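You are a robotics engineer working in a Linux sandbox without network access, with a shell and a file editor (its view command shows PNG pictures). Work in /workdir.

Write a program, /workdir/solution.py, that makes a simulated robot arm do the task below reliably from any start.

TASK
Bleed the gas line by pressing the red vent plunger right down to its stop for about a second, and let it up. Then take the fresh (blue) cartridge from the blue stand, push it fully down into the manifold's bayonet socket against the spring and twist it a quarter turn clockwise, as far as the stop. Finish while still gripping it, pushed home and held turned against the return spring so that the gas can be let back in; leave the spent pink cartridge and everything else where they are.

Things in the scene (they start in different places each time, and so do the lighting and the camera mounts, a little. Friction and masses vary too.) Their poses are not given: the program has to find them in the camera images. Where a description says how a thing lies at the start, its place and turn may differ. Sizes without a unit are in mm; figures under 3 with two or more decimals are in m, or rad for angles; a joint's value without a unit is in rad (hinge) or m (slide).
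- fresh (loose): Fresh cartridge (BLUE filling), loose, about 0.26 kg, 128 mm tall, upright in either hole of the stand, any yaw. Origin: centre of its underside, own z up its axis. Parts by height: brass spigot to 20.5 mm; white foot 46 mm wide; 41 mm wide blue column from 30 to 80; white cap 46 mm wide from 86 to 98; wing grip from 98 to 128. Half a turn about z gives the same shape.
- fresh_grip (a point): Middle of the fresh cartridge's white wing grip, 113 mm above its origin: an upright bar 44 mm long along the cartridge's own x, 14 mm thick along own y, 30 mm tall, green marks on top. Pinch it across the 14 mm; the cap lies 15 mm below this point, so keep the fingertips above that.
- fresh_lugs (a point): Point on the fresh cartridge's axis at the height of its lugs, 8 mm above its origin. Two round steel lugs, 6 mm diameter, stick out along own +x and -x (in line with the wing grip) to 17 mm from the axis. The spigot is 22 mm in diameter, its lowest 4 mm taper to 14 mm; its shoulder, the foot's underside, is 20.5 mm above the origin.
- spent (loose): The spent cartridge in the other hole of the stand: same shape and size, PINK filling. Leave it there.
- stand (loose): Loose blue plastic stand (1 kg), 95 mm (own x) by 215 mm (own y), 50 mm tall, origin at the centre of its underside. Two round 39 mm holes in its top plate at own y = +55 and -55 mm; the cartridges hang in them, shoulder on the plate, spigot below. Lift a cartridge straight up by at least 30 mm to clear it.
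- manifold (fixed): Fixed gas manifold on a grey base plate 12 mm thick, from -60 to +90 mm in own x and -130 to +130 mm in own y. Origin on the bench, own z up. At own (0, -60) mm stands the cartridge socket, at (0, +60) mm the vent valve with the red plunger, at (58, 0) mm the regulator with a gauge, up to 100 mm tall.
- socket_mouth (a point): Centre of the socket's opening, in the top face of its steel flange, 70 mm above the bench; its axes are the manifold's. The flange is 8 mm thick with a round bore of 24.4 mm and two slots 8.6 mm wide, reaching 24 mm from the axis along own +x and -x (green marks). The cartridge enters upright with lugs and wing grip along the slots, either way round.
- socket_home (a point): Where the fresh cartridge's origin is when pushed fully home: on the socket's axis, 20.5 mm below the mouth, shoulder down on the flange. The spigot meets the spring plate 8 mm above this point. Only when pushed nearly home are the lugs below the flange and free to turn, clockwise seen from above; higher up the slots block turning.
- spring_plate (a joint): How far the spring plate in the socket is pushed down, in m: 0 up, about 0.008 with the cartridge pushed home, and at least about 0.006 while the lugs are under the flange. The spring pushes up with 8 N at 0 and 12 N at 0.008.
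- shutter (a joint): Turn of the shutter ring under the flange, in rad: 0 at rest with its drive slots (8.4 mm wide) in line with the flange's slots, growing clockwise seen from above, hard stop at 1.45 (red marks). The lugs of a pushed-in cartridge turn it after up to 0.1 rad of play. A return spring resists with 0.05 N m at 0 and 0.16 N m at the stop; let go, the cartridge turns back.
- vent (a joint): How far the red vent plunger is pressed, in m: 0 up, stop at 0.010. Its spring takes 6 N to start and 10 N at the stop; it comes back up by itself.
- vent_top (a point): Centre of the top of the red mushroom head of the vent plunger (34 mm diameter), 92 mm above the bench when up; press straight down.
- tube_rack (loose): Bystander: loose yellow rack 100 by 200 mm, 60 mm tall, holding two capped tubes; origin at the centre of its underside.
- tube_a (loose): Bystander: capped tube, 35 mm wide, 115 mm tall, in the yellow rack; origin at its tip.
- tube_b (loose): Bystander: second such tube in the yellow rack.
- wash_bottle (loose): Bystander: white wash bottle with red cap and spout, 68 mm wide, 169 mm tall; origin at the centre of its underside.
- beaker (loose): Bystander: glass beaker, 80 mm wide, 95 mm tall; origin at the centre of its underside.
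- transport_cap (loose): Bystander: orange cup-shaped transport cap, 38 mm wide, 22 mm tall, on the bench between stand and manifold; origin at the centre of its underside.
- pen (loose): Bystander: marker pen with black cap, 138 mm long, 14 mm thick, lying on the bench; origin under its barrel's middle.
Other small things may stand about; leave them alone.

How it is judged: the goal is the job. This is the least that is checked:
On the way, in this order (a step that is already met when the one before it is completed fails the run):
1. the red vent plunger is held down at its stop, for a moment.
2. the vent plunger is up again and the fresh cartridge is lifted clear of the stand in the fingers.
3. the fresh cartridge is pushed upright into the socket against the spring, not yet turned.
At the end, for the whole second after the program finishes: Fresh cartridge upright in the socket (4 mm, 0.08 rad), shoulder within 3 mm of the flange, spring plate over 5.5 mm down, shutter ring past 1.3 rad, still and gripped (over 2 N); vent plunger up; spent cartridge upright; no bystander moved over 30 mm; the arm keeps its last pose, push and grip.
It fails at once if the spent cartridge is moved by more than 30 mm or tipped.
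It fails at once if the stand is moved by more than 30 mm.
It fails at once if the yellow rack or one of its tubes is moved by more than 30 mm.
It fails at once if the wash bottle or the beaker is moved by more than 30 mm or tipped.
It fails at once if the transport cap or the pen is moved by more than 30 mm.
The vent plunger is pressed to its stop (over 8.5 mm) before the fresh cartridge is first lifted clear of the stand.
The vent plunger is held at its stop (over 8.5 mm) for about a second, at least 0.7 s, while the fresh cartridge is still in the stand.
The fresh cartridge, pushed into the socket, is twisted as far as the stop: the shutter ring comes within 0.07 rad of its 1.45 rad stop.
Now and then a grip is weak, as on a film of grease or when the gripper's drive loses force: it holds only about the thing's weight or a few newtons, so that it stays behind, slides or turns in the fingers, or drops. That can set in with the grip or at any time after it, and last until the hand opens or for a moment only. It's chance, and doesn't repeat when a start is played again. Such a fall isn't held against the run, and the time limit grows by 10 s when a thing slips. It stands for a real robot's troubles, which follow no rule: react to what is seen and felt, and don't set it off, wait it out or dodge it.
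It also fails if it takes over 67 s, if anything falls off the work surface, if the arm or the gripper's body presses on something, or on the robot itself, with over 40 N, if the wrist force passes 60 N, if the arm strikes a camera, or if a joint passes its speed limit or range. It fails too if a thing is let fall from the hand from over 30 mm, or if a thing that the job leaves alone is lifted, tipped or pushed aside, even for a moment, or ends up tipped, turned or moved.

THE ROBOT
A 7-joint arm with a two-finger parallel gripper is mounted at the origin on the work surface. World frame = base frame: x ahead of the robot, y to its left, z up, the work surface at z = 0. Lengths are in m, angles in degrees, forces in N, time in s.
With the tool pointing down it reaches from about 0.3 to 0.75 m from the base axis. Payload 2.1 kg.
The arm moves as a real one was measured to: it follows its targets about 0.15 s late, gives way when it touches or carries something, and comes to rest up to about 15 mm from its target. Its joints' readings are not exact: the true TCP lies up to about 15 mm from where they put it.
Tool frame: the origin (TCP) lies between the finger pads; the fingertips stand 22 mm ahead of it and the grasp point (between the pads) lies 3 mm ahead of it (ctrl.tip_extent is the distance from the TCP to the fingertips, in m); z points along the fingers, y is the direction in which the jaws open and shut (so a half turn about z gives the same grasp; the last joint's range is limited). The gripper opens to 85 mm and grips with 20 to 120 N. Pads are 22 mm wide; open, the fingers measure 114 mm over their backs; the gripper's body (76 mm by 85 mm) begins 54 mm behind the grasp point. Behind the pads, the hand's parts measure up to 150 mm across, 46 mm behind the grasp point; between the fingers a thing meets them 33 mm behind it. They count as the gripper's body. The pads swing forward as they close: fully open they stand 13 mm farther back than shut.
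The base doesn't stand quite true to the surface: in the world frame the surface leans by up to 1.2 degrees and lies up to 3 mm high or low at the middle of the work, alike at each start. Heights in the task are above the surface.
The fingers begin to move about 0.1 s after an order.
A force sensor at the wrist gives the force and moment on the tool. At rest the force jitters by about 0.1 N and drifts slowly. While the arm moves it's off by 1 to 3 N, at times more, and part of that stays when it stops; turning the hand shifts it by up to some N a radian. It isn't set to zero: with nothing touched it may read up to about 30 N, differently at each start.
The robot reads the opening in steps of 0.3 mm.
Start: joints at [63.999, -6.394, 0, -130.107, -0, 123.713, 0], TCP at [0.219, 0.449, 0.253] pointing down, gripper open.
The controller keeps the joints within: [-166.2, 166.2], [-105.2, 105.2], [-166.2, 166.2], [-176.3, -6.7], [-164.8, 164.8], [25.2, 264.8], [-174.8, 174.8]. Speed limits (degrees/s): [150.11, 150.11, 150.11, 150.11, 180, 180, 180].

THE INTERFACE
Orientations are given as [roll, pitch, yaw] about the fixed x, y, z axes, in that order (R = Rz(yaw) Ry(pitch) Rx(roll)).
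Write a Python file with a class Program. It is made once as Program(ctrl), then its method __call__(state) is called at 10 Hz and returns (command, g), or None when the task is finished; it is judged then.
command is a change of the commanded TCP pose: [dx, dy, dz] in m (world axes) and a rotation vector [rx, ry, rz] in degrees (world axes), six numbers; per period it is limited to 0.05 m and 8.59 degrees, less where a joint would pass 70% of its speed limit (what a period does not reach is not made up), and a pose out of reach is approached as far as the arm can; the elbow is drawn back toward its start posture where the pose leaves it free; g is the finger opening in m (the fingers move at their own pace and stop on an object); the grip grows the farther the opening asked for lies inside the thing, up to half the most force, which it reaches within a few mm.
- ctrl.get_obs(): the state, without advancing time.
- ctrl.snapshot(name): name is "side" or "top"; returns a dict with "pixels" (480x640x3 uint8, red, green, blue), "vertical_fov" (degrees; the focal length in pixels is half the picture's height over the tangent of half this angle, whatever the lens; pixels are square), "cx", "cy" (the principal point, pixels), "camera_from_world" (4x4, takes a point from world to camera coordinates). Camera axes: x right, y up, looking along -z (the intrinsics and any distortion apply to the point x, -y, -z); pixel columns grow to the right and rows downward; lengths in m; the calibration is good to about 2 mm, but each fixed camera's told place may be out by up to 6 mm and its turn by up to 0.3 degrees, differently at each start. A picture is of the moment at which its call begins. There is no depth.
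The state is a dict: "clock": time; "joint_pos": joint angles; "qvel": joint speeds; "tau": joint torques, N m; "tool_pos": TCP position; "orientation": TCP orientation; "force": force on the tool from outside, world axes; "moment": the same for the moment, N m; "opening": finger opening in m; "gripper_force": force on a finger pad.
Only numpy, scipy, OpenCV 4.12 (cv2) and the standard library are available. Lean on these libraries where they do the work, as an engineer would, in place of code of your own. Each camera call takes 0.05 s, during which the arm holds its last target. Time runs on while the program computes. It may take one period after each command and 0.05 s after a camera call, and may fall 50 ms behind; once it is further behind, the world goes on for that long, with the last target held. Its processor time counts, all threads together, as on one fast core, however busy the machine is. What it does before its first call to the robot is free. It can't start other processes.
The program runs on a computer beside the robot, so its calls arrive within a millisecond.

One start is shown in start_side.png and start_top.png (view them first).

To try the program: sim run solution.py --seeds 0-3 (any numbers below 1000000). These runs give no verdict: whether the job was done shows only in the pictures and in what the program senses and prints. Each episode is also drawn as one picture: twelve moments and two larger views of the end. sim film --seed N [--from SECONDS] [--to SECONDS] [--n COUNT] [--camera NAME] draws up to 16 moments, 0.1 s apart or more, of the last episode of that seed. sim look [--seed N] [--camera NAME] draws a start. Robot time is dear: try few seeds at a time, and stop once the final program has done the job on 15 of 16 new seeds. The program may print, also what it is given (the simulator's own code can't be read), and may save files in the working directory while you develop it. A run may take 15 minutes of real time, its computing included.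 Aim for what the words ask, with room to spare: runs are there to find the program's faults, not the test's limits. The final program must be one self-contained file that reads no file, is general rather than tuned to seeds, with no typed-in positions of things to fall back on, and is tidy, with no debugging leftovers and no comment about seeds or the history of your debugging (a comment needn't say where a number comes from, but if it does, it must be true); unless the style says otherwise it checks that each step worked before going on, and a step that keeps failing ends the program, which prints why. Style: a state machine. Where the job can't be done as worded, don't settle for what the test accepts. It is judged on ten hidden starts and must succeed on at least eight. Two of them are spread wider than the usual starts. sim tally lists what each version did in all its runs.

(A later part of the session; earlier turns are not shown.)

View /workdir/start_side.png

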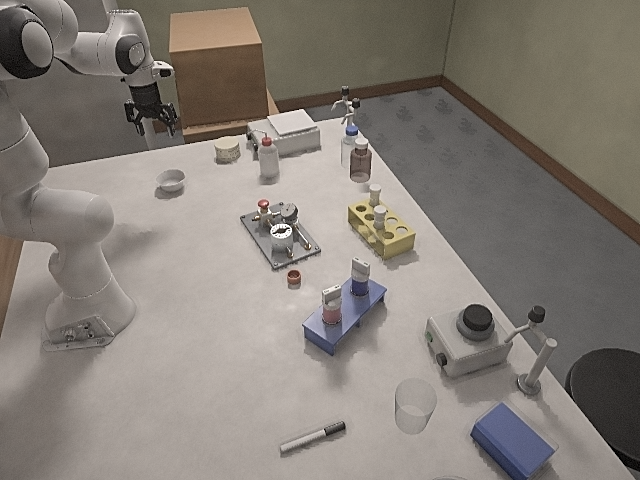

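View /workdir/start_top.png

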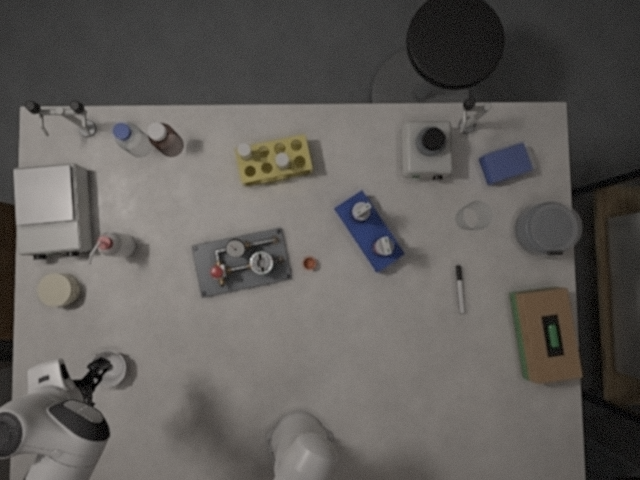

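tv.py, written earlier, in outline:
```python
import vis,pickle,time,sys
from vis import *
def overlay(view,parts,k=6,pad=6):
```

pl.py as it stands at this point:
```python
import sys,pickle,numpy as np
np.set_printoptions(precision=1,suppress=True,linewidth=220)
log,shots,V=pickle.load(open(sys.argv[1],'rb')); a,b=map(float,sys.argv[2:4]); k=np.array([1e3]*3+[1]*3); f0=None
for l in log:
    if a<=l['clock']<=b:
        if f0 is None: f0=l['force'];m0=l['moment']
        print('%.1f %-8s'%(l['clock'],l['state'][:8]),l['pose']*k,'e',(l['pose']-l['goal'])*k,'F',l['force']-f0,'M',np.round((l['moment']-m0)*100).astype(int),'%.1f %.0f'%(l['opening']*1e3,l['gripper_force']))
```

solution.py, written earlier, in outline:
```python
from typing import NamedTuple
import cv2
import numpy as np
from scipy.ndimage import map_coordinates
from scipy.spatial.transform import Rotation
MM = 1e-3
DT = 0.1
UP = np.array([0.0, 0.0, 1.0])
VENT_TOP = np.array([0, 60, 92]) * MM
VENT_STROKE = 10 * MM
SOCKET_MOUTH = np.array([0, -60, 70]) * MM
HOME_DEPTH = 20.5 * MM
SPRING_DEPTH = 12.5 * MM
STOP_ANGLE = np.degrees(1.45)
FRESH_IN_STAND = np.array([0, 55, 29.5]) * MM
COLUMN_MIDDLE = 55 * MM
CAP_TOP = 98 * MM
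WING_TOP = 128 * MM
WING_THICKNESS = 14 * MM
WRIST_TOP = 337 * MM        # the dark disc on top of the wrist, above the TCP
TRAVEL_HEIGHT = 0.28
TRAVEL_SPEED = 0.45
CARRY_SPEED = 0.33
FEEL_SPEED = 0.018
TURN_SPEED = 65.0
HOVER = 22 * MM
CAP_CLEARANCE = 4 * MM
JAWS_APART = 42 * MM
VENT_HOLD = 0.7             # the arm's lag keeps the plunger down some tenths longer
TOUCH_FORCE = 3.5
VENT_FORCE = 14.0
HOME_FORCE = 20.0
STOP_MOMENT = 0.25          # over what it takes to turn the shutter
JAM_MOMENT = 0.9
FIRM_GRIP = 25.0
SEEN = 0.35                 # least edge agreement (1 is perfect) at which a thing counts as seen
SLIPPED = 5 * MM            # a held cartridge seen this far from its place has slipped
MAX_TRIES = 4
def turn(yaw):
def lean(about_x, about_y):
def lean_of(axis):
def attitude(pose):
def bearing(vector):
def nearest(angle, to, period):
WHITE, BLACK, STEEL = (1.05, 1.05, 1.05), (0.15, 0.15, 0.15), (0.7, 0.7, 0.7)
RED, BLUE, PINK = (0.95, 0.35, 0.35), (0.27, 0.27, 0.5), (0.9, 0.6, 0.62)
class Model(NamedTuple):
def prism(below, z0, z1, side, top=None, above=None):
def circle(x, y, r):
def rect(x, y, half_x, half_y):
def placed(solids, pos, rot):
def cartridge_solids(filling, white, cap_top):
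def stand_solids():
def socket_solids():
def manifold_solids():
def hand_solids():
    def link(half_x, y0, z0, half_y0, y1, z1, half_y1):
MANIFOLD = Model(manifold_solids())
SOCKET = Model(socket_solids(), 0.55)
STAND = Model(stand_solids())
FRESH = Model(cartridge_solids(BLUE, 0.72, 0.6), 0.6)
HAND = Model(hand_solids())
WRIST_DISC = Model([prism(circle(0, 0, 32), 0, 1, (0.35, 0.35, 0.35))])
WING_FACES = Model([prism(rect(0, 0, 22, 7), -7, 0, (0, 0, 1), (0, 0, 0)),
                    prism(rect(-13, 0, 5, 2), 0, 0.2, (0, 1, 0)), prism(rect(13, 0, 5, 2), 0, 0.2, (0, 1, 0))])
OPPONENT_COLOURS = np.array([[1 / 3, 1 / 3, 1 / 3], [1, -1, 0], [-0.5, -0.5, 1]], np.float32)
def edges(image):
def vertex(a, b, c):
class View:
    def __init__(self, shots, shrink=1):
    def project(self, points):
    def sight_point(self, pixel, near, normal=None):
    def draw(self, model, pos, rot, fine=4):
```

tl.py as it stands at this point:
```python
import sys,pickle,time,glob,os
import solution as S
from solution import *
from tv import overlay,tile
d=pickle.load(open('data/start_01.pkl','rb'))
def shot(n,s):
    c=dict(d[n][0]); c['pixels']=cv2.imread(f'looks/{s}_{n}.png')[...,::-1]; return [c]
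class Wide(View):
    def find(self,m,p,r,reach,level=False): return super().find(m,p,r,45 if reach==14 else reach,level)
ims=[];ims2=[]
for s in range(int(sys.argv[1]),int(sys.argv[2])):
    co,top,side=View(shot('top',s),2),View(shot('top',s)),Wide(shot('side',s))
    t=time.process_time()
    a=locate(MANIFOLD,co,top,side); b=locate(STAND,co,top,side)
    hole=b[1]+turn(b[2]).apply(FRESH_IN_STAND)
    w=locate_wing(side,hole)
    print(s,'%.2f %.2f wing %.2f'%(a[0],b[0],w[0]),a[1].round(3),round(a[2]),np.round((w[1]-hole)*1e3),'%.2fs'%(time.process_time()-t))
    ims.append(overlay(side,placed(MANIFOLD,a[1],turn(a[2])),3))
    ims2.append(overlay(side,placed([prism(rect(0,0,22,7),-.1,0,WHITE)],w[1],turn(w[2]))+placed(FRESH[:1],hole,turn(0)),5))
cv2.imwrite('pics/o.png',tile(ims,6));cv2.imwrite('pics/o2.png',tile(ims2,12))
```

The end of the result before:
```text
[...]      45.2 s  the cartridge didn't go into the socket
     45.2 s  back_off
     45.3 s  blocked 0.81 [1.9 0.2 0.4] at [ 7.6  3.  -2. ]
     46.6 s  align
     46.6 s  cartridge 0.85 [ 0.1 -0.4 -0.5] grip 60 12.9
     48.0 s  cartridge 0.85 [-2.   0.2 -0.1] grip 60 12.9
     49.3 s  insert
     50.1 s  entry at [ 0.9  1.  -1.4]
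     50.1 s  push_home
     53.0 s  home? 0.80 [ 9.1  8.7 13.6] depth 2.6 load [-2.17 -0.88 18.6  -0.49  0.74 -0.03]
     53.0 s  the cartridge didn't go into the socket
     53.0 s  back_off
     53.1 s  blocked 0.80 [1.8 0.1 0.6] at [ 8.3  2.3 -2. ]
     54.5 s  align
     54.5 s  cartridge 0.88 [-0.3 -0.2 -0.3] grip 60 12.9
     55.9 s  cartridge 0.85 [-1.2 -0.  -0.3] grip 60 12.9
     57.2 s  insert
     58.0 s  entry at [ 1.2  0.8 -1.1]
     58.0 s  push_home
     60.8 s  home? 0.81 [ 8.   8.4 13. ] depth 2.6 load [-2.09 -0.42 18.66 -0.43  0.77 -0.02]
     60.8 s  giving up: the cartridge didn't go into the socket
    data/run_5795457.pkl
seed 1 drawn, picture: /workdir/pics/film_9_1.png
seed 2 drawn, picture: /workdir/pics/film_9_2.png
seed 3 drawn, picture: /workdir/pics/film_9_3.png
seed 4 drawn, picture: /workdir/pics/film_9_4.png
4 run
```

```bash
cd /workdir; cat > tv.py <<'E'
from solution import *
import pickle
def overlay(view,model,pos,rot,k=6,pad=6):
    d,c=view.draw(model,pos,rot); h,w=d.shape[:2]; c=c-pad; h+=2*pad; w+=2*pad
    im=cv2.warpAffine(view.image,np.float32([[1,0,-c[0]],[0,1,-c[1]]]),(w,h))
    big=np.clip(cv2.resize(im,None,fx=k,fy=k,interpolation=cv2.INTER_CUBIC)*190,0,255).astype(np.uint8)
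    o=big.copy()
    for a,b,_,_ in placed(model.solids,pos,rot):
        p=((view.project(np.vstack([a,b]))-c+.5)*k-.5)
        for q in (p,p[len(a):]):
            cv2.polylines(o,[cv2.convexHull(np.round(q*16).astype(np.int32))],True,(0,255,0),1,cv2.LINE_AA,4)
    return cv2.addWeighted(o,.55,big,.45,0)
def tile(ims,n):
    H=max(i.shape[0] for i in ims);W=max(i.shape[1] for i in ims)
    ims=[np.pad(i,((0,H-i.shape[0]),(0,W-i.shape[1]),(0,0))) for i in ims]
    while len(ims)%n: ims.append(ims[0]*0)
    return np.vstack([np.hstack(ims[i:i+n]) for i in range(0,len(ims),n)])[...,::-1]
E
python3 - <<'E'
from tv import *
log,shots,V=pickle.load(open('data/run_5795457.pkl','rb'))
side=View([s for s in shots if s['cam']=='side' and s['state']=='survey']); m=Sighting(*V['manifold'])
ims=[overlay(side,MANIFOLD,m.pos,turn(m.yaw),10,0),overlay(side,SOCKET,V['mouth'],turn(m.yaw),12)]
for s in [s for s in shots if s['state'] in('align','push_home')][1:5]:
    ims.append(overlay(View([s]),SOCKET,V['mouth'],turn(m.yaw),10,16))
cv2.imwrite('pics/o.png',tile(ims,3))
E
python3 pl.py data/run_5795457.pkl 34 37.8
```

View /workdir/pics/o.png

```text
34.0 insert   [532.  227.3 213.4  -2.8  -1.5 -17.8] e [ 0.  -0.   1.4 -0.1 -0.  -0.7] F [0. 0. 0.] M [0 0 0] 12.9 60
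34.1 insert   [531.8 227.7 213.4  -2.7  -1.4 -18. ] e [-0.2  0.4  3.2 -0.   0.  -0.8] F [ 0.1 -0.3 -0.1] M [-2  1  0] 12.9 60
34.2 insert   [531.7 227.7 212.9  -2.6  -1.4 -18. ] e [-0.3  0.4  4.5 -0.   0.1 -0.8] F [ 0.1 -0.4  0.3] M [-2  0  1] 12.9 60
34.3 insert   [531.7 227.6 211.4  -2.6  -1.4 -18. ] e [-0.3  0.3  4.8 -0.   0.1 -0.8] F [ 0.1 -0.8  0.2] M [-2  0  0] 12.9 60
34.4 insert   [531.7 227.5 209.2  -2.6  -1.4 -18. ] e [-0.3  0.2  4.4 -0.   0.1 -0.8] F [-0.2 -0.6 -0.4] M [-1  0  1] 12.9 60
34.5 insert   [531.8 227.5 207.   -2.6  -1.4 -18. ] e [-0.2  0.2  4.  -0.   0.1 -0.8] F [-0.  -0.6  0.2] M [-1  1  1] 12.9 60
34.6 insert   [531.9 227.5 205.1  -2.6  -1.4 -18. ] e [-0.1  0.2  3.9 -0.   0.1 -0.8] F [ 0.4 -0.5  0.6] M [-1  1  1] 12.9 60
34.7 push_hom [532.1 227.5 203.3  -2.6  -1.4 -17.8] e [ 0.1  0.2  3.9 -0.   0.  -0.6] F [-0.1 -0.2  0.1] M [-1  1  1] 12.9 60
34.8 push_hom [532.5 227.6 202.6  -2.6  -1.5 -17.6] e [ 0.5  0.3  5.   0.  -0.1 -0.5] F [-0.1 -0.1  1.9] M [-3  7  1] 12.9 60
34.9 push_hom [532.6 227.6 202.5  -2.6  -1.6 -17.5] e [ 0.6  0.3  6.7  0.  -0.1 -0.3] F [-0.4 -0.6  4. ] M [-11  23   0] 12.9 60
35.0 push_hom [532.7 227.6 202.4  -2.6  -1.6 -17.5] e [ 0.7  0.3  8.4 -0.  -0.1 -0.3] F [-0.5 -0.6  6. ] M [-15  33  -1] 12.9 60
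35.1 push_hom [532.8 227.7 202.3  -2.6  -1.6 -17.5] e [ 0.8  0.4 10.1 -0.  -0.2 -0.3] F [-1.  -0.6  7.6] M [-20  43  -1] 12.9 61
35.2 push_hom [532.9 227.7 202.3  -2.6  -1.7 -17.5] e [ 0.9  0.4 11.9 -0.  -0.2 -0.3] F [-1.2 -0.7  9.4] M [-24  53  -1] 12.9 61
35.3 push_hom [533.  227.8 202.2  -2.6  -1.7 -17.5] e [ 1.   0.5 11.8  0.  -0.2 -3. ] F [-1.4 -1.  11. ] M [-30  62  -1] 12.9 61
35.4 push_hom [533.1 227.8 202.2  -2.6  -1.8 -17.4] e [ 1.2  0.5 11.4  0.  -0.3 -5.2] F [-1.7 -1.1 12.5] M [-32  67  -1] 12.9 61
35.5 push_hom [533.4 228.1 202.2  -2.6  -1.8 -16.2] e [ 1.5  0.7 11.2  0.  -0.4 -5.5] F [-1.4 -0.8 11.9] M [-27  55  -1] 12.9 61
35.6 push_hom [533.7 228.2 202.2  -2.5  -1.9 -14.3] e [ 1.8  0.9 11.   0.1 -0.4 -4.1] F [-0.9 -0.5 11.8] M [-24  46  -1] 12.9 61
35.7 push_hom [534.  228.3 202.2  -2.5  -2.  -12.6] e [ 2.   1.  11.   0.2 -0.5 -1.8] F [-0.9 -0.5 11.1] M [-21  42  -1] 12.9 61
35.8 push_hom [534.1 228.3 202.2  -2.4  -2.  -11.4] e [ 2.1  1.  10.9  0.2 -0.5  0.9] F [-1.  -0.5 11.1] M [-19  41  -2] 12.9 61
35.9 push_hom [534.1 228.3 202.2  -2.4  -2.  -11.1] e [ 2.1  1.  10.9  0.2 -0.5  3.4] F [-1.1 -0.7 11.3] M [-22  43   0] 12.9 61
36.0 push_hom [534.1 228.2 202.1  -2.4  -2.  -11.2] e [ 2.2  0.9 10.5  0.2 -0.5  6. ] F [-0.9 -0.7 12.2] M [-32  45  -2] 12.9 61
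36.1 push_hom [534.3 227.9 202.1  -2.2  -1.9 -11.8] e [ 2.4  0.6 10.   0.4 -0.4  8.1] F [-1.4 -0.6 13.1] M [-28  53  -2] 12.9 61
36.2 push_hom [534.5 227.7 202.1  -2.2  -1.9 -13.6] e [ 2.6  0.4  9.5  0.5 -0.4  8.6] F [-0.8 -0.2 12.8] M [-30  47   1] 12.9 61
36.3 push_hom [534.7 227.7 202.1  -2.2  -1.9 -15.9] e [ 2.7  0.4  9.2  0.4 -0.5  7.8] F [-0.9 -0.6 12.3] M [-37  35   0] 12.9 61
36.4 push_hom [534.8 227.7 202.2  -2.2  -2.  -18.2] e [ 2.8  0.4  9.   0.4 -0.5  6. ] F [-0.8 -1.  12.1] M [-32  29   0] 12.9 61
36.5 push_hom [534.8 227.7 202.2  -2.3  -2.  -20.2] e [ 2.9  0.4  8.8  0.4 -0.5  3.5] F [-0.9 -0.6 11.8] M [-30  26   2] 12.9 61
36.6 push_hom [534.9 227.7 202.2  -2.3  -2.  -21.4] e [ 2.9  0.4  8.6  0.4 -0.5  0.8] F [-0.4 -0.8 11.8] M [-30  24   0] 12.9 61
36.7 push_hom [534.9 227.7 202.2  -2.3  -2.  -21.7] e [ 2.9  0.4  8.5  0.4 -0.5 -1.9] F [-0.4 -0.8 11.5] M [-30  25   0] 12.9 61
36.8 push_hom [534.9 227.8 202.2  -2.3  -2.  -21.7] e [ 2.9  0.5  8.4  0.4 -0.5 -4.5] F [-0.4 -1.3 11.6] M [-49  24   0] 12.9 61
36.9 push_hom [534.8 227.9 202.2  -2.3  -2.  -21.2] e [ 2.8  0.6 10.2  0.4 -0.5 -4. ] F [-0.  -1.2 10.9] M [-43  13   0] 12.9 61
37.0 push_hom [534.9 228.  202.2  -2.2  -2.  -19.4] e [ 2.9  0.7 12.   0.4 -0.6 -2.2] F [ 0.  -0.3  9.8] M [-26  13  -1] 12.9 61
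37.1 push_hom [534.9 228.2 202.2  -2.2  -2.  -18.3] e [ 2.9  0.9 13.8  0.4 -0.6 -1.1] F [-0.1 -1.   9.6] M [-27   9   1] 12.9 61
37.2 push_hom [534.9 228.2 202.2  -2.2  -2.  -17.9] e [ 2.9  0.9 15.5  0.4 -0.6 -0.7] F [-0.6 -1.  11.7] M [-40  19  -1] 12.9 61
37.3 push_hom [534.9 228.2 202.1  -2.2  -2.1 -17.7] e [ 2.9  0.9 17.   0.4 -0.6 -0.5] F [-0.7 -1.1 13.9] M [-47  30  -1] 12.9 62
37.4 push_hom [534.9 228.3 202.   -2.2  -2.1 -17.6] e [ 2.9  1.  18.   0.4 -0.6 -0.4] F [-1.1 -1.2 15.5] M [-58  40  -2] 12.9 62
37.5 push_hom [534.9 228.3 202.   -2.2  -2.1 -17.6] e [ 2.9  1.  18.7  0.4 -0.6 -0.4] F [-1.2 -1.4 17.1] M [-62  52  -2] 12.9 62
37.6 push_hom [534.9 228.3 202.   -2.2  -2.1 -17.6] e [ 2.9  1.  19.2  0.4 -0.6 -0.4] F [-1.4 -1.5 17.9] M [-66  58  -2] 12.9 62
37.7 back_off [534.9 228.3 201.9  -2.2  -2.1 -17.6] e [ 2.9  1.  17.4  0.4 -0.6 -0.4] F [-1.6 -1.4 18.9] M [-67  64  -3] 12.9 62
```

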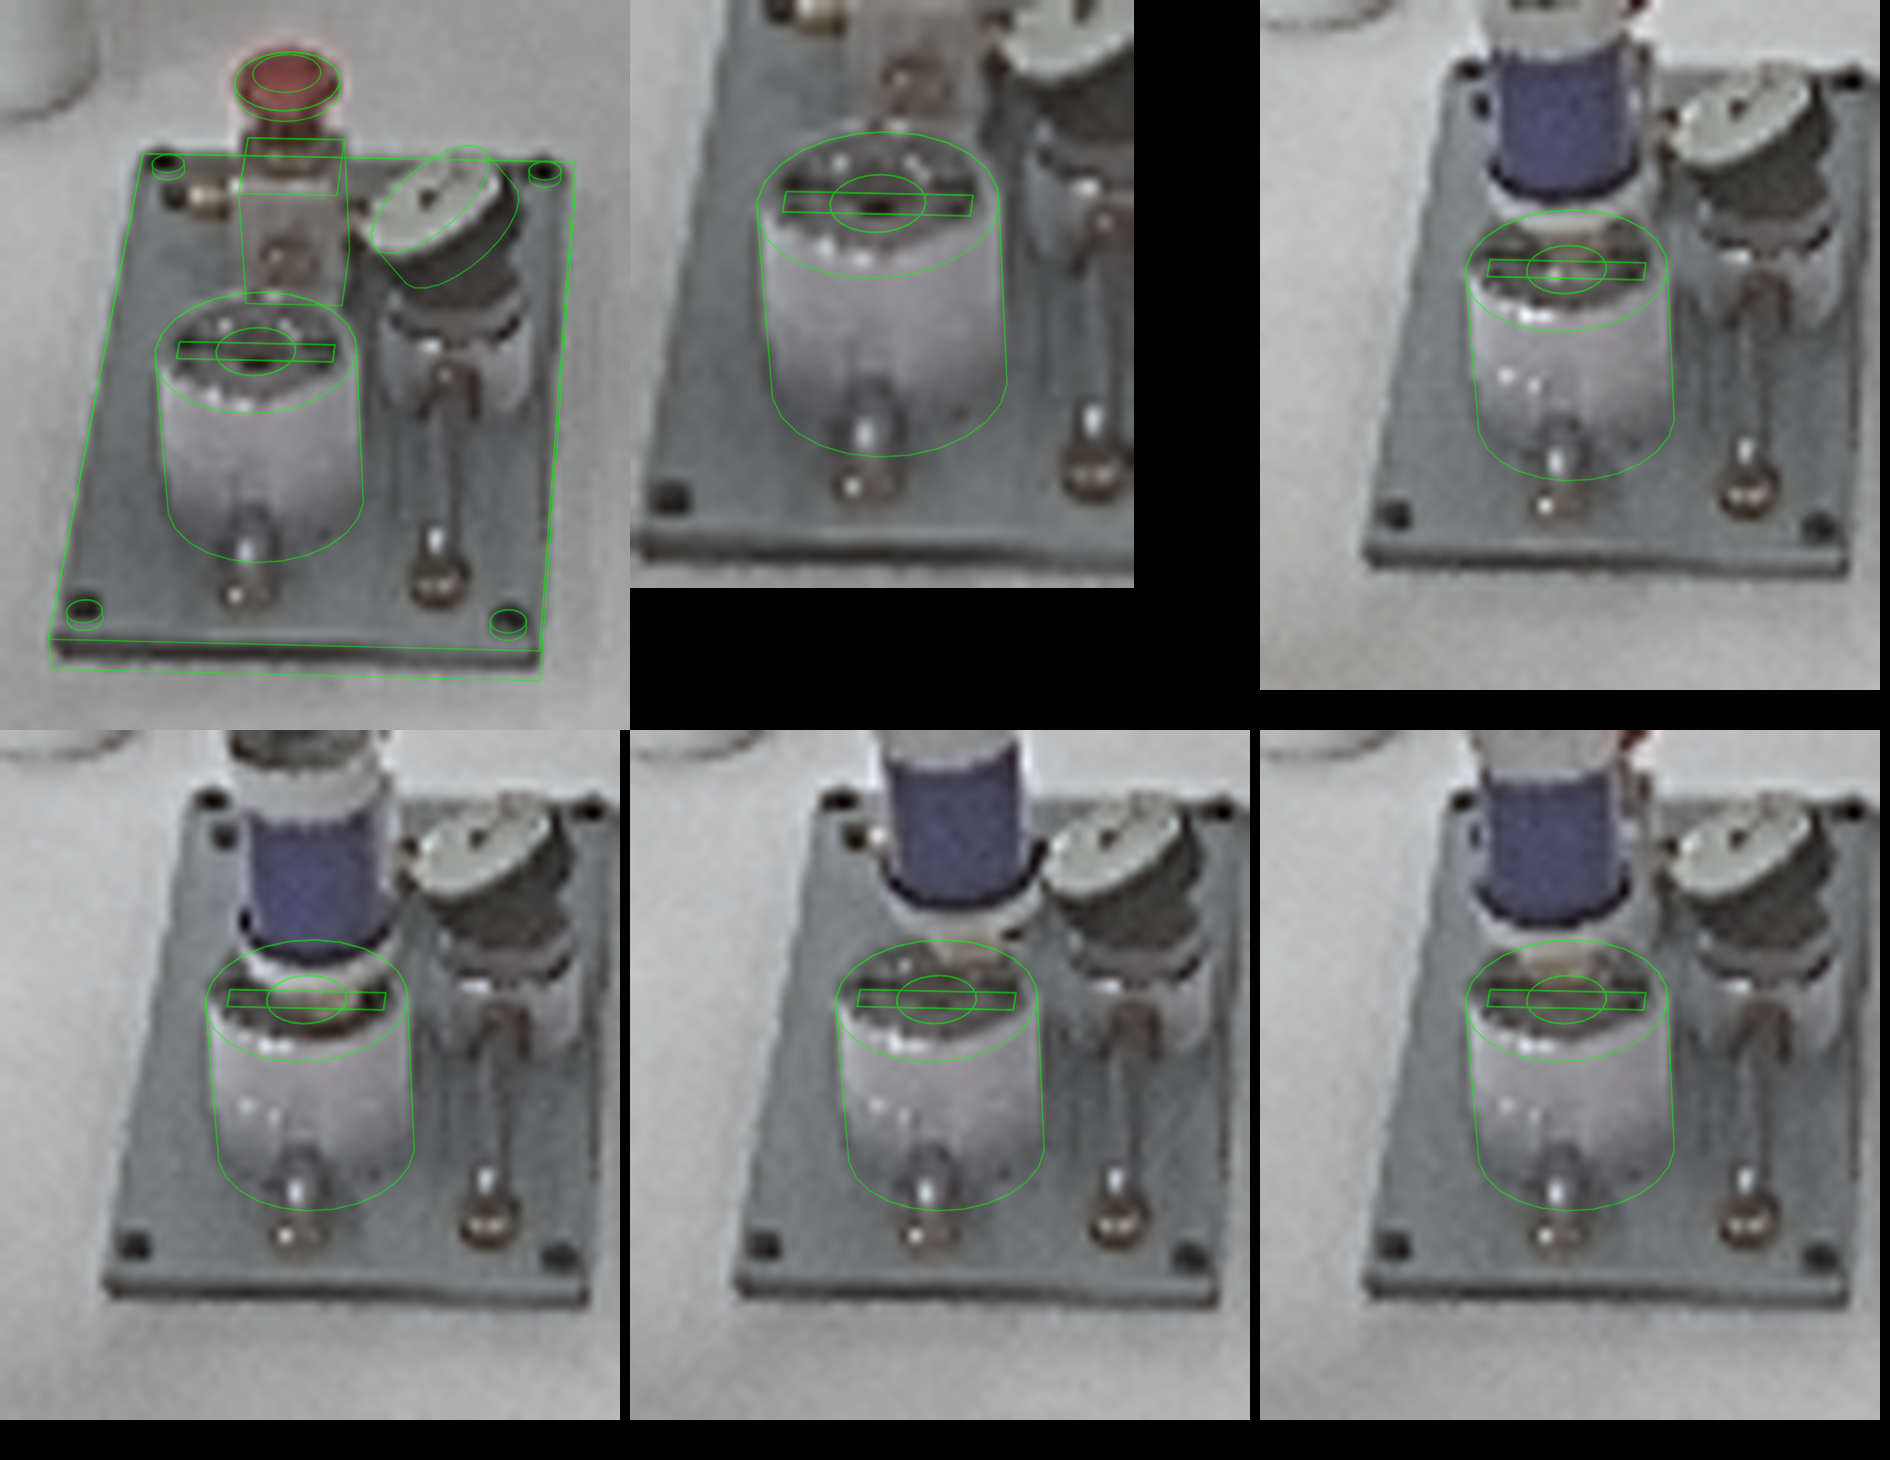

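```bash
cd /workdir; cat > fit3.py <<'E'
from tv import *
import os,glob
from multiprocessing import Pool
np.set_printoptions(precision=1,suppress=True,linewidth=200)
d=pickle.load(open('data/start_01.pkl','rb'))
def shot(n,s):
    c=dict(d[n][0]); c['pixels']=cv2.imread(f'looks/{s}_{n}.png')[...,::-1]; return [c]
class Wide(View):
    def find(self,m,p,r,reach,n=None): return super().find(m,p,r,45 if reach==14 else reach,n)
def sc(v,m,pos,R):
    d,c=v.draw(m,pos,R); tx,ty=edges(d); h,w=d.shape[:2]
    return ((v.gx[c[1]:c[1]+h,c[0]:c[0]+w]*tx).sum()+(v.gy[c[1]:c[1]+h,c[0]:c[0]+w]*ty).sum())/np.sqrt((tx*tx+ty*ty).sum())
def mm(p):
    g=lambda i:(p[i],)*3
    S=[prism(rect(15,0,75-p[0],130-p[0]),p[1],12,g(2),g(3)),prism(rect(0,60,16,16),12,p[4],g(5),g(6)),
       prism(circle(0,60,17),p[7],p[8],(p[9],p[10],p[10])),prism(circle(0,60,17),p[8],92,(p[9],p[10],p[10]),above=circle(0,60,p[11])),
       prism(circle(0,-60,p[12]),12,70,g(13),g(14)),prism(rect(0,-60,24,4.3),70,70.1,g(15)),prism(circle(0,-60,12.2),70.1,70.2,g(16))]
    S+=[prism(circle(x,y,p[17]),12,p[18],g(19)) for x in (-50,80) for y in (-120,120)]
    G=[prism(circle(0,0,p[20]),-p[21],0,g(22),g(23))]
    S+=placed(G,np.array([p[24],p[25],p[26]])*MM,lean(p[28],p[27]))
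    S+=[prism(circle(x,y,p[31]),12,p[32],(.6,.48,.33)) for x,y in ((0,p[29]),(58,p[30]))]
    return Model(S)
p=np.array([0,0,.35,.55,56,.6,.7,85,89,.8,.35,11,31,.62,.7,.3,.5,5.5,15,.2,23,16,.2,1,50,0,86,-35,0,-112,-108,9,17.])
st=np.array([.5,1,.04,.03,2,.04,.04,1,1,.05,.04,1.5,.5,.03,.04,.04,.04,.5,1,.04,.5,1.5,.04,.05,1,1,1,2,2,1,1,1,1])
def init(s):
    side=Wide(shot('side',s)); a=locate(MANIFOLD,View(shot('top',s),2),View(shot('top',s)),side); return a.pos,turn(a.yaw)
V=[View(shot('side',s)) for s in range(48)]
def pose(a):
    s,p,pos,R=a; v=V[s]; m=mm(p)
    for it in range(2):
        for ax in 'zxy':
            _,pos,t=v.find_turned(m,pos,lambda t:Rotation.from_euler(ax,t,degrees=True)*R,np.arange(-2,2.1,1),3); R=Rotation.from_euler(ax,t,degrees=True)*R
        pos=max([v.match(m,v.eye+(pos-v.eye)*k,R,2)[1] for k in (.984,.992,1,1.008,1.016)],key=lambda q:sc(v,m,q,R))
    return pos,R
def ev(a):
    m=mm(a[0]); return np.mean([sc(v,m,*P) for v,P in zip(V,a[1])])
if __name__=='__main__':
  with Pool(4) as pool:
    P=pool.map(init,range(48))
    for it in range(5):
        P=pool.map(pose,[(s,p,*P[s]) for s in range(48)]); best=ev((p,P))
        for j in range(len(p)):
            C=[p+np.eye(len(p))[j]*st[j]*k for k in (-2,-1,1,2)]; r=pool.map(ev,[(c,P) for c in C])
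            if max(r)>best+.003: best=max(r); p=C[int(np.argmax(r))]
        print(best,p.round(2).tolist(),flush=True)
    pickle.dump((p,P),open('data/man.pkl','wb'))
    cv2.imwrite('pics/o.png',tile([overlay(V[s],mm(p),*P[s],6,0) for s in (2,4,8,10,11,15,23,25,26,29,38,41)],6))
E
time python3 fit3.py
```

View /workdir/pics/o.png

```text
26.97756 [0.0, 0.0, 0.27, 0.58, 56.0, 0.56, 0.66, 83.0, 89.0, 0.75, 0.35, 14.0, 31.0, 0.59, 0.78, 0.3, 0.42, 5.5, 17.0, 0.2, 24.0, 19.0, 0.28, 1.0, 50.0, -1.0, 85.0, -31.0, 2.0, -112.0, -106.0, 10.0, 17.0]
27.43664 [0.0, 0.0, 0.27, 0.58, 56.0, 0.56, 0.66, 81.0, 89.0, 0.75, 0.39, 14.0, 31.5, 0.59, 0.82, 0.3, 0.42, 5.5, 17.0, 0.2, 24.0, 19.0, 0.2, 1.0, 50.0, -1.0, 85.0, -27.0, 2.0, -111.0, -106.0, 10.0, 17.0]
27.489256 [0.0, 1.0, 0.23, 0.58, 56.0, 0.56, 0.66, 79.0, 89.0, 0.7, 0.39, 14.0, 31.5, 0.59, 0.82, 0.3, 0.42, 5.5, 17.0, 0.2, 24.0, 19.0, 0.2, 1.0, 50.0, -1.0, 85.0, -27.0, 2.0, -111.0, -106.0, 10.0, 17.0]
27.539892 [0.0, 1.0, 0.23, 0.58, 54.0, 0.52, 0.66, 77.0, 89.0, 0.7, 0.39, 14.0, 31.5, 0.59, 0.82, 0.3, 0.42, 5.5, 17.0, 0.2, 24.0, 19.0, 0.2, 1.0, 50.0, -1.0, 85.0, -27.0, 2.0, -111.0, -106.0, 10.0, 17.0]
27.550837 [0.0, 1.0, 0.23, 0.58, 54.0, 0.52, 0.7, 77.0, 89.0, 0.7, 0.39, 14.0, 31.5, 0.59, 0.82, 0.3, 0.42, 5.5, 17.0, 0.2, 24.0, 19.0, 0.2, 1.0, 50.0, -1.0, 85.0, -27.0, 2.0, -111.0, -106.0, 10.0, 17.0]

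real	0m28.378s
user	1m42.143s
sys	0m1.198s
```

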